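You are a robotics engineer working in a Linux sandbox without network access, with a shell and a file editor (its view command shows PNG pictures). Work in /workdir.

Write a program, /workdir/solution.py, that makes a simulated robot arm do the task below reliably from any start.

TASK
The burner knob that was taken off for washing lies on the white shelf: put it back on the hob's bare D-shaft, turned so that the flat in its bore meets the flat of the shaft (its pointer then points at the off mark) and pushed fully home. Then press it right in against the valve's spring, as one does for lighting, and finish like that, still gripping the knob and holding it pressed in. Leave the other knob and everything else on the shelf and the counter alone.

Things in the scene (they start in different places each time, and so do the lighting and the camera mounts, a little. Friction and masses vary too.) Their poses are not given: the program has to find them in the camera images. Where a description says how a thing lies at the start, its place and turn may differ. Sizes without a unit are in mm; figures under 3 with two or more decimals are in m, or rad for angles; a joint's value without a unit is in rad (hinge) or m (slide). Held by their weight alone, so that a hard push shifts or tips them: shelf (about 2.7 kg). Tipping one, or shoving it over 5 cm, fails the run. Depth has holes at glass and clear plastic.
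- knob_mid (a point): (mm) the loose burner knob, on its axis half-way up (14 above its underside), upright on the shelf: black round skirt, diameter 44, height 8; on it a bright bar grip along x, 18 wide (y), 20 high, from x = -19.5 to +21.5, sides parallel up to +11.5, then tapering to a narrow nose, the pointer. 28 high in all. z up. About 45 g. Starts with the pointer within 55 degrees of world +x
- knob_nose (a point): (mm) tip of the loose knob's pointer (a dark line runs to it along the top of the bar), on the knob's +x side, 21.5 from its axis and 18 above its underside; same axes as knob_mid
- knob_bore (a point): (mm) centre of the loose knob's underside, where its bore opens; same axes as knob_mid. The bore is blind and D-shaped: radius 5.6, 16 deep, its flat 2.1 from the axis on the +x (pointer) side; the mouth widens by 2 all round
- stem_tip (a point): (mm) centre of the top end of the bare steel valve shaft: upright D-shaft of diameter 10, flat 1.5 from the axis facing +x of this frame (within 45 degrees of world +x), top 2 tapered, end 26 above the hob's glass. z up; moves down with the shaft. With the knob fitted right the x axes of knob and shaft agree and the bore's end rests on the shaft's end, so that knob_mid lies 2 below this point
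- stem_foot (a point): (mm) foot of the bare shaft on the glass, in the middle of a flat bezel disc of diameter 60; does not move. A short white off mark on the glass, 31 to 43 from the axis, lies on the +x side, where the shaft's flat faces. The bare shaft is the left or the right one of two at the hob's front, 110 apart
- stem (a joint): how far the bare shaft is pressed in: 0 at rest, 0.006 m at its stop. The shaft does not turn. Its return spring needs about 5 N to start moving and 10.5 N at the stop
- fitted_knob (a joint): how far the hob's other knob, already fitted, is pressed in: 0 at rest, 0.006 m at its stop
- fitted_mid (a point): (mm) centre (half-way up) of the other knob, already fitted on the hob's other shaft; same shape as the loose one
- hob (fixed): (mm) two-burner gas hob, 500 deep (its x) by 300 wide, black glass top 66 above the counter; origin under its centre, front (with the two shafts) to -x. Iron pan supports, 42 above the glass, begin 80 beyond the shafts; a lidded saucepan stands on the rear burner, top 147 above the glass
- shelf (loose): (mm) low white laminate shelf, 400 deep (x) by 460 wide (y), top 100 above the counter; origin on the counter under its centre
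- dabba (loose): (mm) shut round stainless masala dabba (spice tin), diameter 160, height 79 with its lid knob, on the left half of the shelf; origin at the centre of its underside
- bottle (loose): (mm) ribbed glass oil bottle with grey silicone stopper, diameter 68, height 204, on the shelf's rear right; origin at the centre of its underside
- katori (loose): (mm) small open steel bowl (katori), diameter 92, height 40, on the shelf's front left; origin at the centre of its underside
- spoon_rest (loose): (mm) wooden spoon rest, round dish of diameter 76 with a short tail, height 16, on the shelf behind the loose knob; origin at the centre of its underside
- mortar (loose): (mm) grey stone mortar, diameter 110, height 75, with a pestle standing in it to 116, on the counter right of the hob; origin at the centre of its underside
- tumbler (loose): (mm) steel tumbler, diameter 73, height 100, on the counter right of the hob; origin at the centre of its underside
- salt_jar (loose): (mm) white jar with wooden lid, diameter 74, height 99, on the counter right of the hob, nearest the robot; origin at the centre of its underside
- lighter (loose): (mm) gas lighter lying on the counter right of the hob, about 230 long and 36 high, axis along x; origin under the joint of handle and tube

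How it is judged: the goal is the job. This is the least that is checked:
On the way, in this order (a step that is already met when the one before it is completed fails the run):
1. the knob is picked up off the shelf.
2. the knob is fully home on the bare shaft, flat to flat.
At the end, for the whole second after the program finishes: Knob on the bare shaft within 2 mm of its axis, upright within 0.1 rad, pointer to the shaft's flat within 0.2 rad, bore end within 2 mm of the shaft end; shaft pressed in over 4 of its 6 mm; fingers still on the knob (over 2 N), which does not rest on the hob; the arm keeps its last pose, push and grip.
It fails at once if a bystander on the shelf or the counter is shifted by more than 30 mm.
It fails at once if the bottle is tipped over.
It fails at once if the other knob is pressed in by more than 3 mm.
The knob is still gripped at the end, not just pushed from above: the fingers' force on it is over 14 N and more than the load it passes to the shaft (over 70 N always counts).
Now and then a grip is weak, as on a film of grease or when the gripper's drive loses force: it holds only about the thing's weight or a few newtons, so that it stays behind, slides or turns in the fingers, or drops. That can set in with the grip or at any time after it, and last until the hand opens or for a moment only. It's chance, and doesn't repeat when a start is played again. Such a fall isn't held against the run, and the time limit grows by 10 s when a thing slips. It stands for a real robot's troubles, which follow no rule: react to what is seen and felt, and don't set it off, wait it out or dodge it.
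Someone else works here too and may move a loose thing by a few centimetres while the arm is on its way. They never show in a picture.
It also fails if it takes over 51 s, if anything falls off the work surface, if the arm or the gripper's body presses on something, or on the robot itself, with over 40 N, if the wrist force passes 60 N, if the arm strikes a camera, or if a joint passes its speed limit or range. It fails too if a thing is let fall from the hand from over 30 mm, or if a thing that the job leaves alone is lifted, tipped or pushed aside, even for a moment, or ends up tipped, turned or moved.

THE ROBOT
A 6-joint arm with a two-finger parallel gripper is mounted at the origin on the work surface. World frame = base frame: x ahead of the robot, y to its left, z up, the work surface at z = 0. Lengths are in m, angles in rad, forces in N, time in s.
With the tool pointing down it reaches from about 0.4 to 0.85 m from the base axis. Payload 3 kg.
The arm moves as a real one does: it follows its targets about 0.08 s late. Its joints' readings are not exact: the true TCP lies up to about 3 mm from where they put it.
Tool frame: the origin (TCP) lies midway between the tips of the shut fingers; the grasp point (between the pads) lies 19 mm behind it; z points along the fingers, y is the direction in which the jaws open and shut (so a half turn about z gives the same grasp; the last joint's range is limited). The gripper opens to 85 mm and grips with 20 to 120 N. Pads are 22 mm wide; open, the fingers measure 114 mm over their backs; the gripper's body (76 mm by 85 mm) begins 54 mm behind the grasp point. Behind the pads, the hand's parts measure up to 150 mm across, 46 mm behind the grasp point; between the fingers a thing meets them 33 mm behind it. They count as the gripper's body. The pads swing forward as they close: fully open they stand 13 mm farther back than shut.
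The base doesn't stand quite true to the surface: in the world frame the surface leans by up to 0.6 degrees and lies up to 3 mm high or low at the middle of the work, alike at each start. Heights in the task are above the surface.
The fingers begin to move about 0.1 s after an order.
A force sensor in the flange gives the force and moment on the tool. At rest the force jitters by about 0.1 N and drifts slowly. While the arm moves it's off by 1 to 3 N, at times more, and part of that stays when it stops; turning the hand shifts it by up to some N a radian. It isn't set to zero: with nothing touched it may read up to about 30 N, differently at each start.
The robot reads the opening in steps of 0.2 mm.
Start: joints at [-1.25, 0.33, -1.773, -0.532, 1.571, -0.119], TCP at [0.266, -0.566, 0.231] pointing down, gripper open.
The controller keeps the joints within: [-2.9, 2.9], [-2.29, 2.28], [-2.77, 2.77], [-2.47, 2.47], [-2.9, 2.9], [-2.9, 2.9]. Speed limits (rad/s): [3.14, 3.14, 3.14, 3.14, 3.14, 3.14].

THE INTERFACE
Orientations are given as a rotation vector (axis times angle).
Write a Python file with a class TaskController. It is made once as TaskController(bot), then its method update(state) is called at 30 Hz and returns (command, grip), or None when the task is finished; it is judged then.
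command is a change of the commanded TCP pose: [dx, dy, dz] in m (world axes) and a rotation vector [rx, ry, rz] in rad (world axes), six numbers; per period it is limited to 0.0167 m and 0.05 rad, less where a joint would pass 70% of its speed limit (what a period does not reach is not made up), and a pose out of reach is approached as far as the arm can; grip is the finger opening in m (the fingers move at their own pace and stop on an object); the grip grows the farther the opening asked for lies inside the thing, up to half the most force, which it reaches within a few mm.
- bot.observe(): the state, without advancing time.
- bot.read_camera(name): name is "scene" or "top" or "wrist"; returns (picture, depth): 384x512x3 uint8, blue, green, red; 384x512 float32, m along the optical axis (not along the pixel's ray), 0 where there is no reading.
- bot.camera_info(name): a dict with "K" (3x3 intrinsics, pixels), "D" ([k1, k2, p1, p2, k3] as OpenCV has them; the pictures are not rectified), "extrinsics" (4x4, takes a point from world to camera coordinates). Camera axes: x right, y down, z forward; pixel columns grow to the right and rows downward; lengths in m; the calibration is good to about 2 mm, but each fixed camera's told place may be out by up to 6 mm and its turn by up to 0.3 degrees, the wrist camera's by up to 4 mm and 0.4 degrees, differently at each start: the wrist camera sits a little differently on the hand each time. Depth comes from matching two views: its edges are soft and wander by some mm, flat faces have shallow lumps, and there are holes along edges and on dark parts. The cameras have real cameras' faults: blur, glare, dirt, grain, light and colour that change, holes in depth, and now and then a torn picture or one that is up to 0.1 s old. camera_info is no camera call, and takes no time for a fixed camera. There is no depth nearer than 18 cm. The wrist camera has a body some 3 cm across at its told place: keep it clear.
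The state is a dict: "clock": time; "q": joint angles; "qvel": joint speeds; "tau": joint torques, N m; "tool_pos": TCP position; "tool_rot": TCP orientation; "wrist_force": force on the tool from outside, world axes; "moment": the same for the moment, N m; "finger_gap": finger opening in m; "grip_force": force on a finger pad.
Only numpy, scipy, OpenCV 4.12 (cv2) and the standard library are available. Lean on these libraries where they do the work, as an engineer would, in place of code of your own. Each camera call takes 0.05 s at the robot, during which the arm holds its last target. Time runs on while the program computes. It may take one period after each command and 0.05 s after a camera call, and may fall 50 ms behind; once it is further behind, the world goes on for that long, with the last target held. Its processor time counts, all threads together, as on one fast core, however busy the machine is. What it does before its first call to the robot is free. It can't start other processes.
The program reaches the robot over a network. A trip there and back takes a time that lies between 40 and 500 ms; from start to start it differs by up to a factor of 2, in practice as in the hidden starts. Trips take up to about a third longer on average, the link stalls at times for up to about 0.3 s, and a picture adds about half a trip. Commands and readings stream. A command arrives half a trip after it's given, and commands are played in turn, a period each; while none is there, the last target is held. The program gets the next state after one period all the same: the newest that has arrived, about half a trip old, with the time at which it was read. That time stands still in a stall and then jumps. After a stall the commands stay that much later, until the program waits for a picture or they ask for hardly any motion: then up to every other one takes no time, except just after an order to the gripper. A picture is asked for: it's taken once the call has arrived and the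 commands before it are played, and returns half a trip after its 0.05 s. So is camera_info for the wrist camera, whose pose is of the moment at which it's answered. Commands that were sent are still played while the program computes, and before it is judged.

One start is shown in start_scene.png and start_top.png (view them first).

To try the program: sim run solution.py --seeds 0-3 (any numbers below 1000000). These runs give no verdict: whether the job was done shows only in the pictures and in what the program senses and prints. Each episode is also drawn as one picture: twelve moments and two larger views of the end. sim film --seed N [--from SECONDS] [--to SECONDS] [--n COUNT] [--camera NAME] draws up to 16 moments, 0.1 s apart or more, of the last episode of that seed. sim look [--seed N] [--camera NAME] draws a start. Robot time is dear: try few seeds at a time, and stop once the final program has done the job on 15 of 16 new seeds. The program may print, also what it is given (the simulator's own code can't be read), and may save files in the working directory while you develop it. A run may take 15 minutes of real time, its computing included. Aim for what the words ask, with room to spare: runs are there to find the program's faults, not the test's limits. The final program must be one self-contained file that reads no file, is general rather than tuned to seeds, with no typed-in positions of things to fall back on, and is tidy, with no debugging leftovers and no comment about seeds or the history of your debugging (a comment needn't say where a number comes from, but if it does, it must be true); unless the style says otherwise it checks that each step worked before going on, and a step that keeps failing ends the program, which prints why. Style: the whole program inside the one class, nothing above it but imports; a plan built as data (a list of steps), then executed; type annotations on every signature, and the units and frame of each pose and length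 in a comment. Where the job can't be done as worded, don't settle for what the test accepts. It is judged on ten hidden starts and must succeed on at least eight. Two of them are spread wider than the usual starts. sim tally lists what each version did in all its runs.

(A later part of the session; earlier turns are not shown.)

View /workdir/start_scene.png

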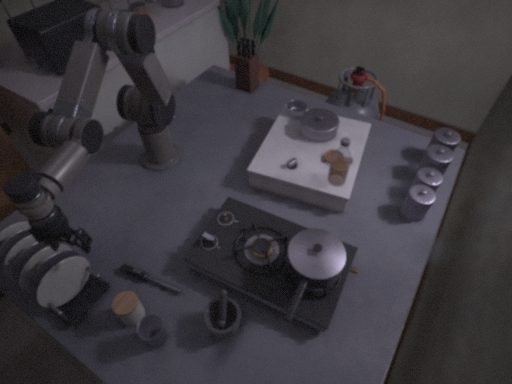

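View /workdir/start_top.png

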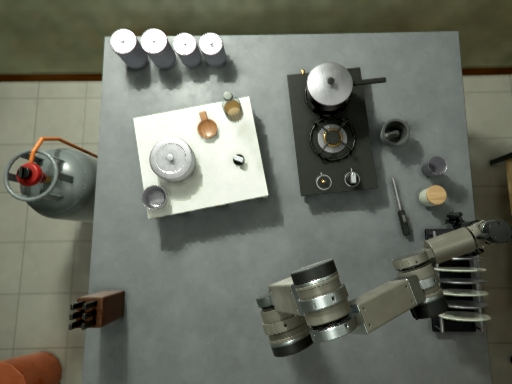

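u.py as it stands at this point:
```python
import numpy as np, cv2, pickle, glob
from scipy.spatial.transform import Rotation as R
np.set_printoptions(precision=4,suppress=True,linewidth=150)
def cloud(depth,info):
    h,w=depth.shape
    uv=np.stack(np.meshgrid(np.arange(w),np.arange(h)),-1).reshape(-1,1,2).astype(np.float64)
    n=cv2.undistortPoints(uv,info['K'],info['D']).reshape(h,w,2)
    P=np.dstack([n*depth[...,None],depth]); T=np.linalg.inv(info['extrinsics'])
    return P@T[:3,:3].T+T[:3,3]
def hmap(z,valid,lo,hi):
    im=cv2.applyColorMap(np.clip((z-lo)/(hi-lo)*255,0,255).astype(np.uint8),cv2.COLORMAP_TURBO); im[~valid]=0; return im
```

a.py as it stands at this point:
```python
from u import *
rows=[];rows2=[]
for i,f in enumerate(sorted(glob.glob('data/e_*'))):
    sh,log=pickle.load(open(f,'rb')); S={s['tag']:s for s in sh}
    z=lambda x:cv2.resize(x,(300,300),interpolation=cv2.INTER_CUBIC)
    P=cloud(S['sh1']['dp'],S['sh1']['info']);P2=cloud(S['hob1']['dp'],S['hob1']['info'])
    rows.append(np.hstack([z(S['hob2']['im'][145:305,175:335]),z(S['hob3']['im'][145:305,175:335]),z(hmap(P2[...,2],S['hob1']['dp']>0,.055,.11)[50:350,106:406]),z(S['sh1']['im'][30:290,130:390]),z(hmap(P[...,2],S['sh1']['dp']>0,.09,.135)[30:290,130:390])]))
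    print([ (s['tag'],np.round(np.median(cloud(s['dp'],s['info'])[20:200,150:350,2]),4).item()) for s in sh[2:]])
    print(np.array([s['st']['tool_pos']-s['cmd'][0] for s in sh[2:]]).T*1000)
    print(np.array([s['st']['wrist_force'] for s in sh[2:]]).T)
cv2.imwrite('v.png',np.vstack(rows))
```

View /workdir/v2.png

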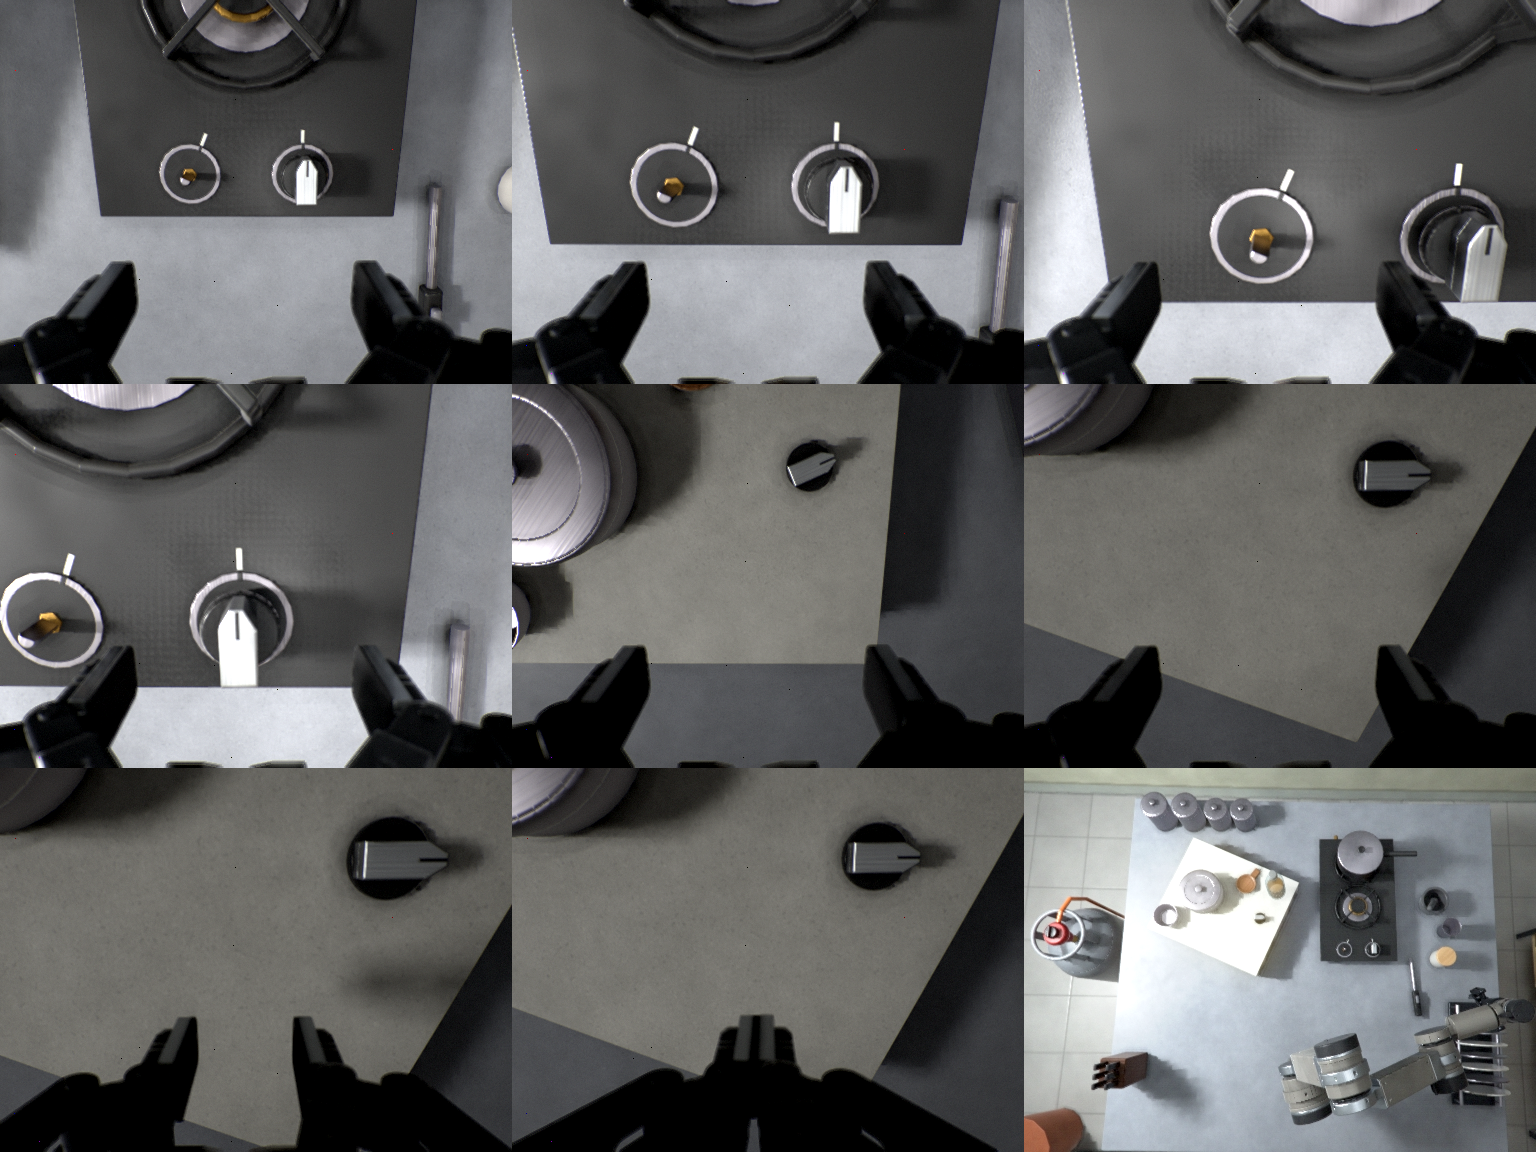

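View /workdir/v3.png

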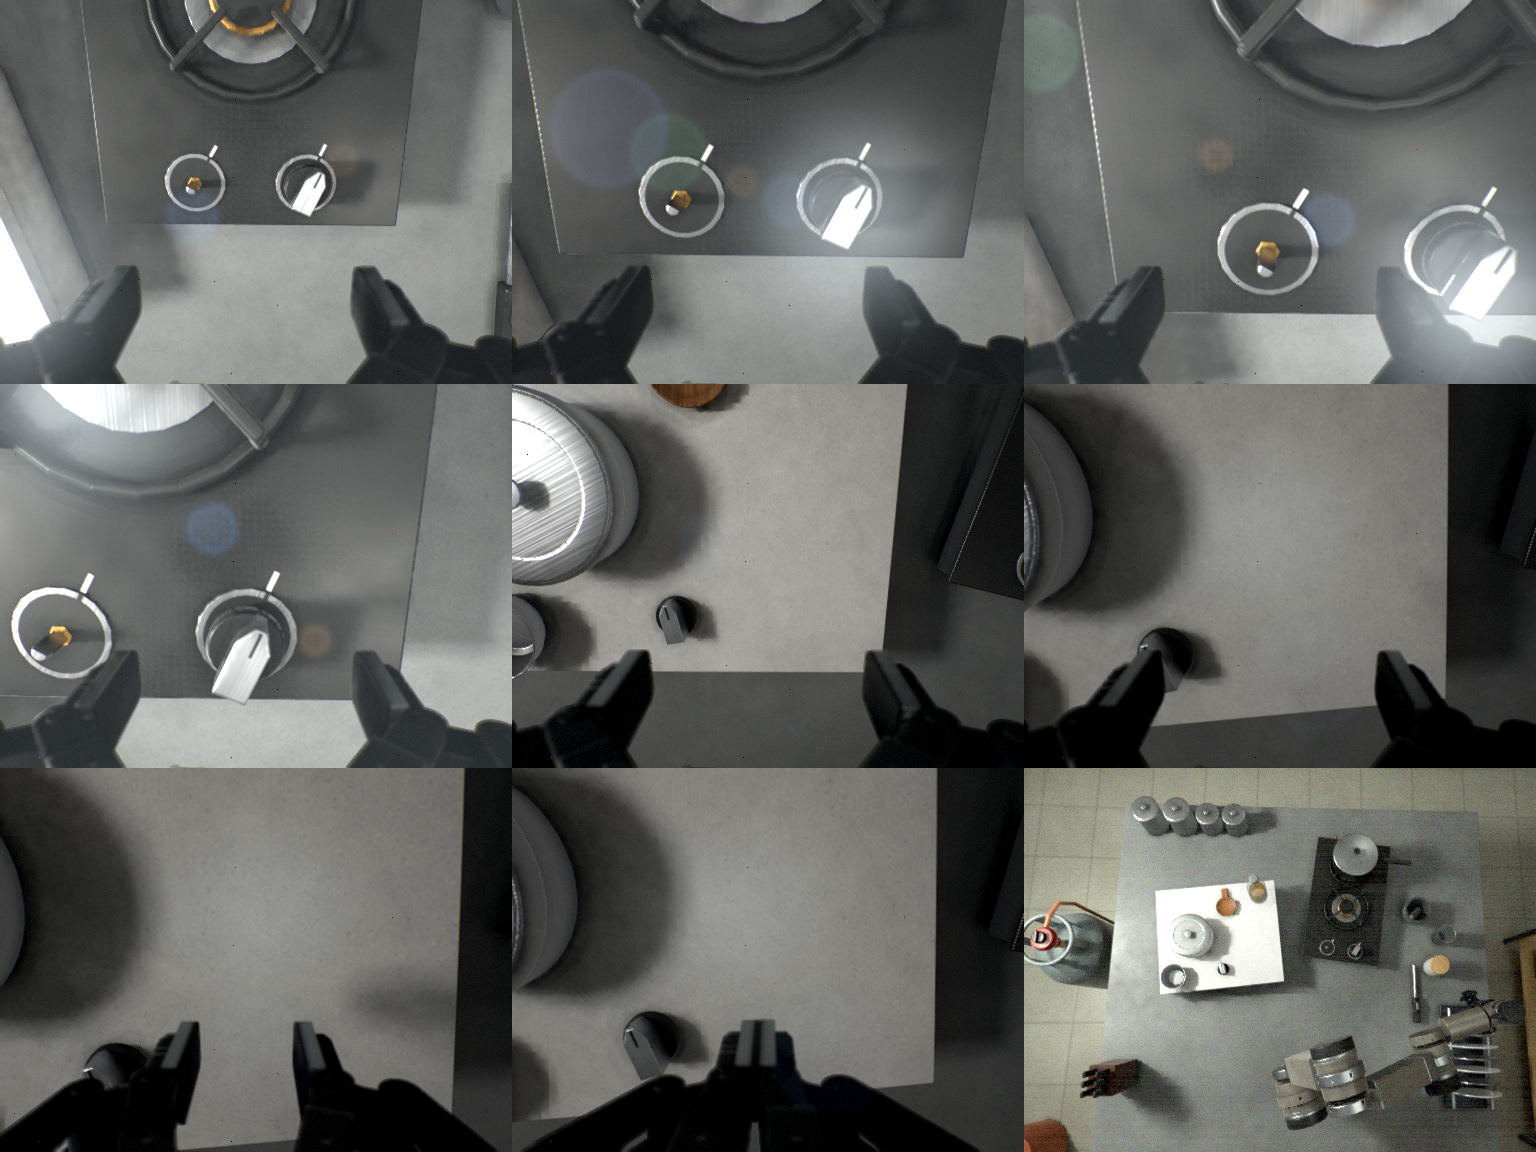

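```bash
cd /workdir; cat > a.py <<'E'
from u import *
from scipy.ndimage import map_coordinates
# ring geometry and knob geometry
for i,f in enumerate(sorted(glob.glob('data/e_*'))):
    sh,log=pickle.load(open(f,'rb')); S={s['tag']:s for s in sh}
    for tag in ('hob1','hob3' if i==5 else 'hob2'):
        s=S[tag];P=cloud(s['dp'],s['info']);ok=s['dp']>0
        g=np.median(P[20:200,150:350,2])
        hsv=cv2.cvtColor(s['im'],cv2.COLOR_BGR2HSV)
        m=(hsv[...,1]>70)&(hsv[...,0]<35)&(hsv[...,0]>8)&(hsv[...,2]>90)&ok; m[:100]=0; m[300:]=0
        c=np.median(P[m],0)
        def samp(pts):
            E=s['info']['extrinsics'];uv=cv2.projectPoints(pts.reshape(-1,3),cv2.Rodrigues(E[:3,:3])[0],E[:3,3],s['info']['K'],s['info']['D'])[0].reshape(-1,2)
            return map_coordinates(s['im'].astype(float).mean(2),uv.T[::-1],order=1).reshape(pts.shape[:-1])
        for it in range(4):
            r=np.hypot(*(P[...,:2]-c[:2]).transpose(2,0,1))
            zd=np.median(P[ok&(r>.012)&(r<.025),2]); zg=np.median(P[ok&(r>.035)&(r<.045),2])
            a=np.linspace(0,2*np.pi,72,endpoint=False);rr=np.arange(.02,.036,.0001)
            pts=np.stack([c[0]+np.outer(np.cos(a),rr),c[1]+np.outer(np.sin(a),rr),np.full((72,len(rr)),zd)],-1)
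            G=np.gradient(cv2.GaussianBlur(samp(pts),(15,1),3),axis=1)
            ri=rr[G.argmax(1)];ro=rr[G.argmin(1)]
            A=np.c_[np.cos(a),np.sin(a),np.ones(72)]
            def fit(y):
                w=np.ones(72,bool)
                for k in range(4):
                    x=np.linalg.lstsq(A[w],y[w])[0]; e=abs(A@x-y); w=e<3*np.median(e)
                return x
            xi,xo=fit(ri),fit(ro); c[:2]+=xi[:2]
        top=P[ok&(r<.006)&(P[...,2]>zd+.018)]
        print(i,tag,'c',c[:2]*1e3,'zd %.1f zg %.1f'%(zd*1e3,zg*1e3),'in',xi*1e3,'out',xo*1e3,'top',np.percentile(top[:,2],80)*1e3-zg*1e3 if len(top) else 0)
sh,log=pickle.load(open(sorted(glob.glob('data/e_*'))[0],'rb'))
for st,p in log[20:130:3]: print('%.3f'%st['clock'],p*1e3,st['tool_pos']*1e3,st['wrist_force'])
S={s['tag']:s for s in sh}; s=S['sh1'];P=cloud(s['dp'],s['info']);ok=s['dp']>0
m=ok&(abs(P[...,2]-.128)<.005);m[:,:200]=0;m[250:]=0; Q=P[m]; c=Q.mean(0); ax=np.linalg.eigh(np.cov(Q[:,:2].T))[1][:,1]; ax*=np.sign(ax[0]); print(c,ax)
E=s['info']['extrinsics']; ims=[]
for z in(c[2],c[2]-.02):
  u,v=np.meshgrid(np.arange(-35,35,.1)*1e-3,np.arange(-35,35,.1)*1e-3); pts=np.dstack([c[0]+u*ax[0]+v*ax[1],c[1]+u*ax[1]-v*ax[0],0*u+z])
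  uv=cv2.projectPoints(pts.reshape(-1,3),cv2.Rodrigues(E[:3,:3])[0],E[:3,3],s['info']['K'],s['info']['D'])[0].reshape(700,700,2).astype(np.float32)
  ims.append(cv2.remap(s['im'],uv,None,cv2.INTER_CUBIC))
cv2.imwrite('v.png',np.hstack(ims))
E
python3 a.py
```

View /workdir/v.png

```text
0 hob1 c [535.0974 -99.3122] zd 70.5 zg 68.1 in [ 0.0076  0.0089 25.311 ] out [ 0.0579  0.3779 29.8744] top 26.023568254461836
0 hob2 c [536.842  -98.1935] zd 71.3 zg 69.0 in [-0.0125 -0.0045 25.3036] out [ 0.2856  0.1755 29.8378] top 26.09103475995336
1 hob1 c [508.9412 -64.7107] zd 69.1 zg 66.8 in [ 0.0099 -0.0064 25.7776] out [ 0.2803 -0.0752 29.4532] top 25.789425507270337
1 hob2 c [510.3998 -62.663 ] zd 69.9 zg 67.6 in [ 0.0044  0.0098 25.7942] out [ 0.286   0.0288 29.4583] top 25.700280420433984
2 hob1 c [ 482.3183 -137.2393] zd 72.2 zg 70.0 in [ 0.0022  0.0015 25.6123] out [ 0.1403  0.0392 29.3331] top 25.816893653872185
2 hob2 c [ 483.5906 -135.7988] zd 72.6 zg 70.2 in [ 0.0019 -0.0017 25.6314] out [ 0.2328  0.1172 29.287 ] top 25.995033750969583
3 hob1 c [ 502.3909 -100.2661] zd 67.7 zg 65.5 in [ 0.0173  0.0098 25.7961] out [ 0.1498  0.0802 29.5186] top 25.614159130059264
3 hob2 c [503.4281 -98.5193] zd 68.8 zg 66.4 in [-0.0053 -0.0038 25.8027] out [ 0.2846  0.0897 29.53  ] top 25.844570693542153
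4 hob1 c [560.1373 -71.4847] zd 64.8 zg 62.5 in [-0.0142  0.0031 25.7577] out [ 0.0835  0.0567 29.5214] top 25.978458048852715
4 hob2 c [562.2507 -69.7916] zd 66.2 zg 64.0 in [-0.0048 -0.0175 25.724 ] out [ 0.2759  0.1091 29.4897] top 26.05423680864091
5 hob1 c [ 539.6132 -155.7898] zd 66.9 zg 64.6 in [ 0.0028  0.0094 25.79  ] out [ 0.1694  0.1915 29.5469] top 25.801670062005186
5 hob3 c [ 540.8742 -155.449 ] zd 67.4 zg 65.1 in [ 0.0186 -0.001  25.7124] out [ 0.0605  0.0371 29.4227] top 26.061429419242373
1.017 [ 265.9189 -565.3471  300.    ] [ 266.0834 -565.8173  299.3591] [ 3.0067  5.115  -8.373 ]
1.117 [ 265.9189 -565.3471  300.    ] [ 265.9781 -565.5267  299.5867] [ 2.6555  5.5711 -9.0278]
1.217 [ 266.067  -565.1218  299.9891] [ 265.9759 -565.5046  299.655 ] [ 2.9412  5.3174 -9.0219]
1.317 [ 268.2232 -561.8404  299.831 ] [ 265.9861 -565.5452  299.7673] [ 2.8243  5.0958 -9.0453]
1.417 [ 272.778  -554.9089  299.497 ] [ 265.9597 -565.4665  300.955 ] [ 2.7032  5.4678 -9.6274]
1.517 [ 279.5132 -544.6592  299.003 ] [ 268.0899 -563.0941  303.7818] [ 2.4146  4.9418 -7.9791]
1.617 [ 288.2108 -531.423   298.3652] [ 273.0701 -553.5187  301.2622] [ 1.6723  5.3614 -8.5758]
1.717 [ 298.6529 -515.5322  297.5994] [ 280.9234 -542.008   300.0913] [ 2.3157  5.963  -8.6765]
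1.817 [ 310.6212 -497.3186  296.7216] [ 290.6055 -527.7362  299.1679] [ 1.2658  4.9722 -9.3802]
1.917 [ 323.8978 -477.1141  295.7479] [ 301.7138 -511.0199  298.226 ] [ 2.0539  4.7062 -8.0663]
2.017 [ 338.2647 -455.2504  294.6943] [ 314.0879 -492.254   297.3414] [ 0.4297  4.7754 -8.2663]
2.117 [ 353.5037 -432.0594  293.5767] [ 327.6546 -471.6275  296.3724] [-0.8498  4.6085 -7.5251]
2.217 [ 369.3969 -407.873   292.4111] [ 342.2438 -449.4271  295.3265] [-2.0514  3.9154 -8.2727]
2.317 [ 385.7262 -383.0229  291.2136] [ 357.6386 -425.9954  294.2292] [-1.6093  6.2576 -6.8334]
2.417 [ 402.2735 -357.8409  290.    ] [ 373.6308 -401.6423  293.0706] [-1.412   5.0164 -8.6931]
2.517 [ 418.8208 -332.659   288.7864] [ 390.0039 -376.708   291.8881] [-3.2205  4.1638 -8.9263]
2.617 [ 435.1501 -307.8089  287.5889] [ 406.5276 -351.5229  290.686 ] [-3.0399  4.2813 -8.8561]
2.717 [ 451.0433 -283.6224  286.4233] [ 423.0133 -326.4167  289.5087] [ -2.9744   6.3543 -10.0912]
2.817 [ 466.2823 -260.4314  285.3057] [ 439.2146 -301.7272  288.335 ] [-3.6056  4.4212 -8.6828]
2.917 [ 480.6492 -238.5678  284.2521] [ 454.8607 -277.7266  288.0461] [-3.1382  3.9817 -9.2083]
3.017 [ 493.9258 -218.3632  283.2784] [ 469.304  -254.42    288.7367] [-5.9019  1.1613 -6.171 ]
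3.117 [ 505.8942 -200.1496  282.4006] [ 481.7305 -231.8768  285.7428] [-4.706   3.2943 -8.9817]
3.217 [ 516.3362 -184.2588  281.6348] [ 493.914  -211.8179  283.7392] [-6.2136  1.8644 -7.682 ]
3.317 [ 525.0338 -171.0227  280.997 ] [ 505.4489 -194.2871  283.005 ] [-5.3003  1.0641 -8.7346]
3.417 [ 531.7691 -160.7729  280.503 ] [ 515.3935 -179.1156  282.3107] [-7.5763  2.3577 -8.0736]
3.517 [ 536.3238 -153.8414  280.169 ] [ 524.3614 -167.012   281.9219] [-6.2583  2.9818 -9.3584]
3.617 [ 538.48   -150.56    280.0109] [ 531.5761 -158.0802  281.3645] [-7.1526  1.9267 -9.6214]
3.717 [ 538.6281 -150.3347  280.    ] [ 536.1842 -152.3744  280.8052] [-7.1137  2.2581 -8.8844]
3.817 [ 538.6281 -150.3347  280.    ] [ 538.1089 -150.2526  280.5259] [-6.5206  2.1777 -8.5875]
3.917 [ 538.6281 -150.3347  280.    ] [ 538.4626 -150.25    280.4884] [-7.2437  1.837  -8.9988]
4.325 [ 538.406  -150.3009  278.7646] [ 538.7771 -150.3877  280.5293] [-7.3538  1.8929 -8.918 ]
4.425 [ 535.5387 -149.8646  262.8125] [ 538.8088 -150.392   280.5407] [-7.4825  2.0802 -8.6242]
4.525 [ 530.5859 -149.1109  235.2588] [ 540.7503 -151.2293  279.4829] [-6.2022  2.4737 -5.7106]
4.625 [ 525.1118 -148.2779  204.8047] [ 538.0286 -150.0582  259.8422] [-5.9371  1.1234 -7.4694]
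4.725 [ 520.6804 -147.6035  180.1514] [ 533.3049 -148.0345  230.3785] [-6.6194  1.9888 -8.4062]
4.825 [ 518.8557 -147.3259  170.    ] [ 528.4417 -145.958   200.8557] [ -6.8491   2.101  -10.3384]
4.925 [ 518.8557 -147.3259  170.    ] [ 524.7546 -144.7327  179.9928] [-6.9967  2.2986 -9.8916]
[0.4861 0.2536 0.1274] [ 0.6613 -0.7502]
```

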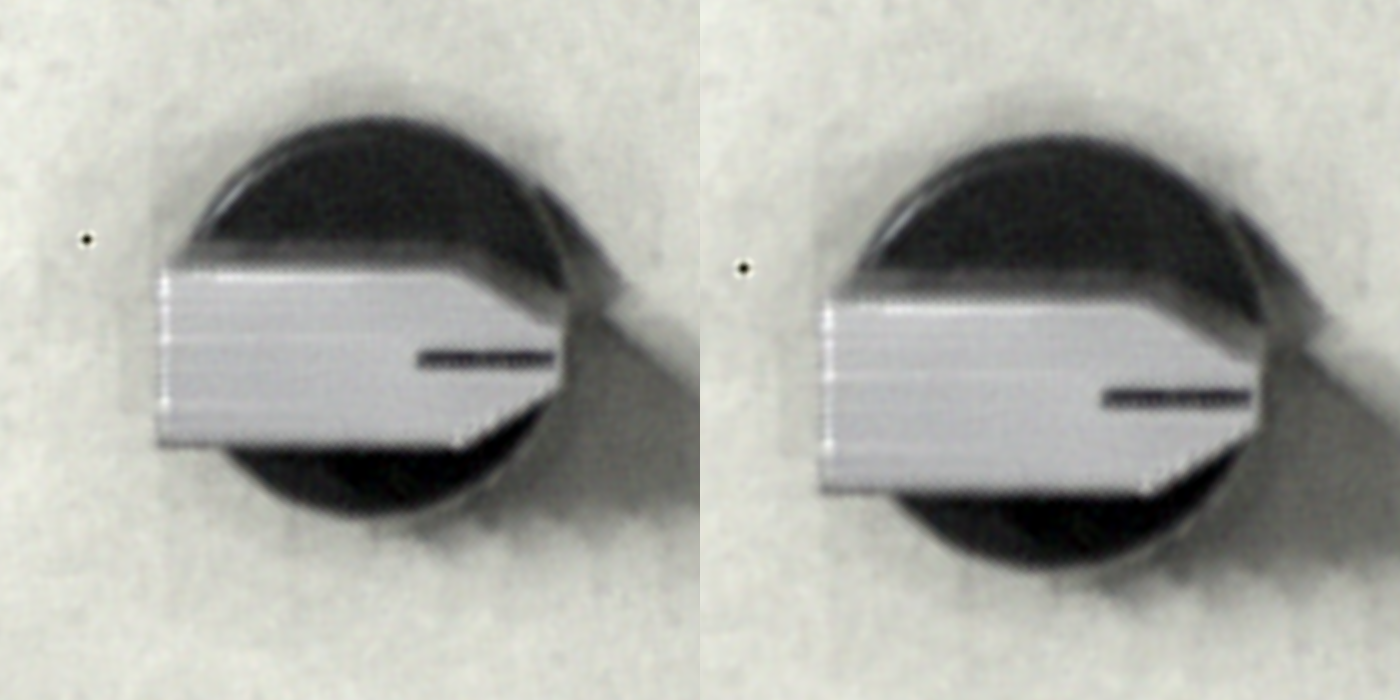

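```bash
cd /workdir; cat > proto.py <<'E'
import numpy as np, pickle, os, cv2
from scipy.spatial.transform import Rotation as R
from scipy import ndimage as ndi
exec(open('/workdir/explore.py').read().replace('class TaskController','class Base'))
BAR=np.array([[-19.5,9],[11.5,9],[21.5,3],[21.5,-3],[11.5,-9],[-19.5,-9]])*1e-3
def samp(s,pts):
    E=s['info']['extrinsics'];uv=cv2.projectPoints(pts.reshape(-1,3),cv2.Rodrigues(E[:3,:3])[0],E[:3,3],s['info']['K'],s['info']['D'])[0].reshape(-1,2)
    return ndi.map_coordinates(s['im'].astype(float).mean(2),uv.T[::-1],order=1).reshape(pts.shape[:-1])
class TaskController(Base):
    def knob(s):
        d=s.shots[-1];P=s.cloud(d['dp'],d['info']);ok=d['dp']>0
        z=np.median(P[ok&(abs(P[...,2]-.1)<.012),2])
        m=ok&(abs(P[...,2]-z-.028)<.005); n,l=cv2.connectedComponents(m.astype(np.uint8)); best=None
        for k in range(1,n):
            Q=P[l==k]
            if len(Q)<100: continue
            c,sz,a=cv2.minAreaRect(Q[:,:2].astype(np.float32)*1000)
            e=abs(max(sz)-41)+abs(min(sz)-18)
            if best is None or e<best[0]: best=(e,Q,c,sz,a)
        e,Q,c,sz,a=best; a=np.radians(a+(90 if sz[1]>sz[0] else 0)); c=np.array(c)/1000; u=np.array([np.cos(a),np.sin(a)])
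        if (Q[:,:2].mean(0)-c)@u>0: u=-u
        print('knob',c,sz,np.degrees(np.arctan2(u[1],u[0])),z,np.median(Q[:,2]))
        return c-.001*u,np.arctan2(u[1],u[0]),z
    def ring(s):
        d=s.shots[-1];P=s.cloud(d['dp'],d['info']);ok=d['dp']>0
        z=np.median(P[ok&(abs(P[...,2]-.066)<.012),2])
        m=ok&(abs(P[...,2]-z-.023)<.006); n,l=cv2.connectedComponents(m.astype(np.uint8))
        hi=P[ok&(P[...,2]>z+.032)][:,:2]; c=None
        for k in range(1,n):
            Q=P[l==k]
            if len(Q)>20 and np.linalg.norm(hi-Q[:,:2].mean(0),axis=1).min()>.03: c=Q.mean(0)
        zd=z+.0023
        for it in range(4):
            a=np.linspace(0,2*np.pi,72,endpoint=False);rr=np.arange(.02,.036,.0001)
            pts=np.stack([c[0]+np.outer(np.cos(a),rr),c[1]+np.outer(np.sin(a),rr),np.full((72,len(rr)),zd)],-1)
            G=np.gradient(cv2.GaussianBlur(samp(d,pts),(15,1),3),axis=1); y=rr[G.argmax(1)]
            A=np.c_[np.cos(a),np.sin(a),np.ones(72)];w=np.ones(72,bool)
            for k in range(4):
                x=np.linalg.lstsq(A[w],y[w])[0]; e=abs(A@x-y); w=e<3*np.median(e)
            c[:2]+=x[:2]
        a=np.radians(np.arange(-90,90,.5));rr=np.arange(.033,.042,.001)
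        b=samp(d,np.stack([c[0]+np.outer(np.cos(a),rr),c[1]+np.outer(np.sin(a),rr),np.full((len(a),len(rr)),z)],-1)).mean(1)
        yaw=a[ndi.gaussian_filter1d(b,4).argmax()]
        print('ring',c,z,np.degrees(yaw)); return c[:2],yaw,z
    def run(s):
        im,dp,info=s.shot('top','top')
        P=s.cloud(dp,info)[dp>0]
        P=P[(P[:,0]>.2)&(P[:,0]<1.2)&(abs(P[:,1])<.8)]
        z0=np.median(P[abs(P[:,2])<.02,2])
        rect={}
        for name,h in(('hob',.066),('shelf',.1)):
            Q=P[abs(P[:,2]-z0-h)<.012]
            g=np.zeros((200,320),np.uint8); g[((Q[:,0]-.2)/.005).astype(int),((Q[:,1]+.8)/.005).astype(int)]=1
            g=cv2.morphologyEx(cv2.morphologyEx(g,cv2.MORPH_CLOSE,np.ones((2,2))),cv2.MORPH_OPEN,np.ones((5,5)))
            n,l,stt,_=cv2.connectedComponentsWithStats(g); k=1+np.argmax(stt[1:,4])
            pts=np.argwhere(l==k)*.005+[.2,-.8]
            c,sz,a=cv2.minAreaRect(pts.astype(np.float32)); a=np.radians((a+45)%90-45)
            rect[name]=(np.array(c),a)
        c,a=rect['hob']; u=np.array([np.cos(a),np.sin(a)])
        f=c-.215*u
        yield from s.move([s.p[0],s.p[1],.28],-1.13)
        yield from s.move([*f,.22],a); s.shot('wrist','hob')
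        sc,sy,sz=s.ring()
        c,a=rect['shelf']; u=np.array([np.cos(a),np.sin(a)]); v=np.array([-u[1],u[0]])
        f=c-.09*u-.08*v
        yield from s.move([*f,.32],a); s.shot('wrist','sh0')
        k,ky,kz=s.knob(); s.grip=.038
        u=np.array([np.cos(ky),np.sin(ky)])
        yield from s.move([*k,kz+.075],ky); s.shot('wrist','sh1')
        k,ky,kz=s.knob()
        yield from s.move([*k,kz+.013],ky,.1); s.shot('wrist','pre')
        s.grip=0.0
        for i in range(25): yield np.zeros(6)
        s.shot('wrist','closed'); print('gap',s.st['finger_gap'],s.st['grip_force'])
        yield from s.move([*k,kz+.04],ky,.1); s.shot('wrist','lift')
        yield from s.move([*sc,kz+.05],sy,.25)
        yield from s.move([*sc,sz+.013+.033],sy,.15); s.shot('wrist','hover')
        print('gap',s.st['finger_gap'],s.st['grip_force'])
        f0=s.st['wrist_force'].copy(); s.shots[-1]['n']=len(s.log)
        for i in range(120):
            if np.linalg.norm(s.st['wrist_force']-f0)>15: break
            s.p[2]-=.0003; yield np.array([0,0,-.0003,0,0,0])
        for i in range(20): yield np.zeros(6)
        s.shot('wrist','end'); print('end',s.st['tool_pos'][2]-sz-.013,s.st['wrist_force']-f0)
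        pickle.dump((s.shots,s.log),open('/workdir/data/p_%d.pkl'%os.getpid(),'wb'))
E
time sim run proto.py --seeds 0-3; ls data
cat > a.py <<'E'
from u import *
rows=[]
for i,f in enumerate(sorted(glob.glob('data/p_*'))):
    sh,log=pickle.load(open(f,'rb')); S={s['tag']:s for s in sh}
    rows.append(np.hstack([cv2.resize(S[t]['im'][150:384,145:345],None,fx=1.7,fy=1.7,interpolation=cv2.INTER_CUBIC) for t in('pre','closed','lift','hover','end')]))
cv2.imwrite('v.png',np.vstack(rows))
E
python3 a.py
```

View /workdir/v.png

```text
seed 0: stopped at 4.10 s: the program stopped with an error, or used up its computing time (4.1 s)
  peaks (forces smoothed over 0.04 s; joint_speed as a share of its limit): {'wrist_N': 1.27, 'joint_speed': 0.18}
  printed:
    Traceback (most recent call last):
      File "<string>", line 62, in update
      File "/workdir/proto.py", line 63, in run
        sc,sy,sz=s.ring()
                 ~~~~~~^^
      File "/workdir/proto.py", line 35, in ring
        pts=np.stack([c[0]+np.outer(np.cos(a),rr),c[1]+np.outer(np.sin(a),rr),np.full((72,len(rr)),zd)],-1)
                      ~^^^
    TypeError: 'NoneType' object is not subscriptable
seed 1: stopped at 4.47 s: the program stopped with an error, or used up its computing time (4.47 s)
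  peaks (forces smoothed over 0.04 s; joint_speed as a share of its limit): {'wrist_N': 1.3, 'joint_speed': 0.18}
  printed:
    Traceback (most recent call last):
      File "<string>", line 62, in update
      File "/workdir/proto.py", line 63, in run
        sc,sy,sz=s.ring()
                 ~~~~~~^^
      File "/workdir/proto.py", line 35, in ring
        pts=np.stack([c[0]+np.outer(np.cos(a),rr),c[1]+np.outer(np.sin(a),rr),np.full((72,len(rr)),zd)],-1)
                      ~^^^
    TypeError: 'NoneType' object is not subscriptable
seed 2: stopped at 4.17 s: the program stopped with an error, or used up its computing time (4.17 s)
  peaks (forces smoothed over 0.04 s; joint_speed as a share of its limit): {'wrist_N': 1.3, 'joint_speed': 0.17}
  printed:
    Traceback (most recent call last):
      File "<string>", line 62, in update
      File "/workdir/proto.py", line 63, in run
        sc,sy,sz=s.ring()
                 ~~~~~~^^
      File "/workdir/proto.py", line 35, in ring
        pts=np.stack([c[0]+np.outer(np.cos(a),rr),c[1]+np.outer(np.sin(a),rr),np.full((72,len(rr)),zd)],-1)
                      ~^^^
    TypeError: 'NoneType' object is not subscriptable
seed 3: stopped at 3.78 s: the program stopped with an error, or used up its computing time (3.78 s)
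  peaks (forces smoothed over 0.04 s; joint_speed as a share of its limit): {'wrist_N': 1.4, 'joint_speed': 0.17}
  printed:
    Traceback (most recent call last):
      File "<string>", line 62, in update
      File "/workdir/proto.py", line 63, in run
        sc,sy,sz=s.ring()
                 ~~~~~~^^
      File "/workdir/proto.py", line 35, in ring
        pts=np.stack([c[0]+np.outer(np.cos(a),rr),c[1]+np.outer(np.sin(a),rr),np.full((72,len(rr)),zd)],-1)
                      ~^^^
    TypeError: 'NoneType' object is not subscriptable
seed 0 drawn, picture: /workdir/pics/film_12_0.png
seed 1 drawn, picture: /workdir/pics/film_12_1.png
seed 2 drawn, picture: /workdir/pics/film_12_2.png
seed 3 drawn, picture: /workdir/pics/film_12_3.png
4 run
e_1428.pkl
e_1429.pkl
e_1431.pkl
e_1432.pkl
e_3380.pkl
e_3383.pkl
g0_1076.pkl
g1_1077.pkl

real	0m38.071s
user	0m0.099s
sys	0m0.037s
Traceback (most recent call last):
  File "/workdir/a.py", line 6, in <module>
    cv2.imwrite('v.png',np.vstack(rows))
                        ~~~~~~~~~^^^^^^
ValueError: need at least one array to concatenate
```

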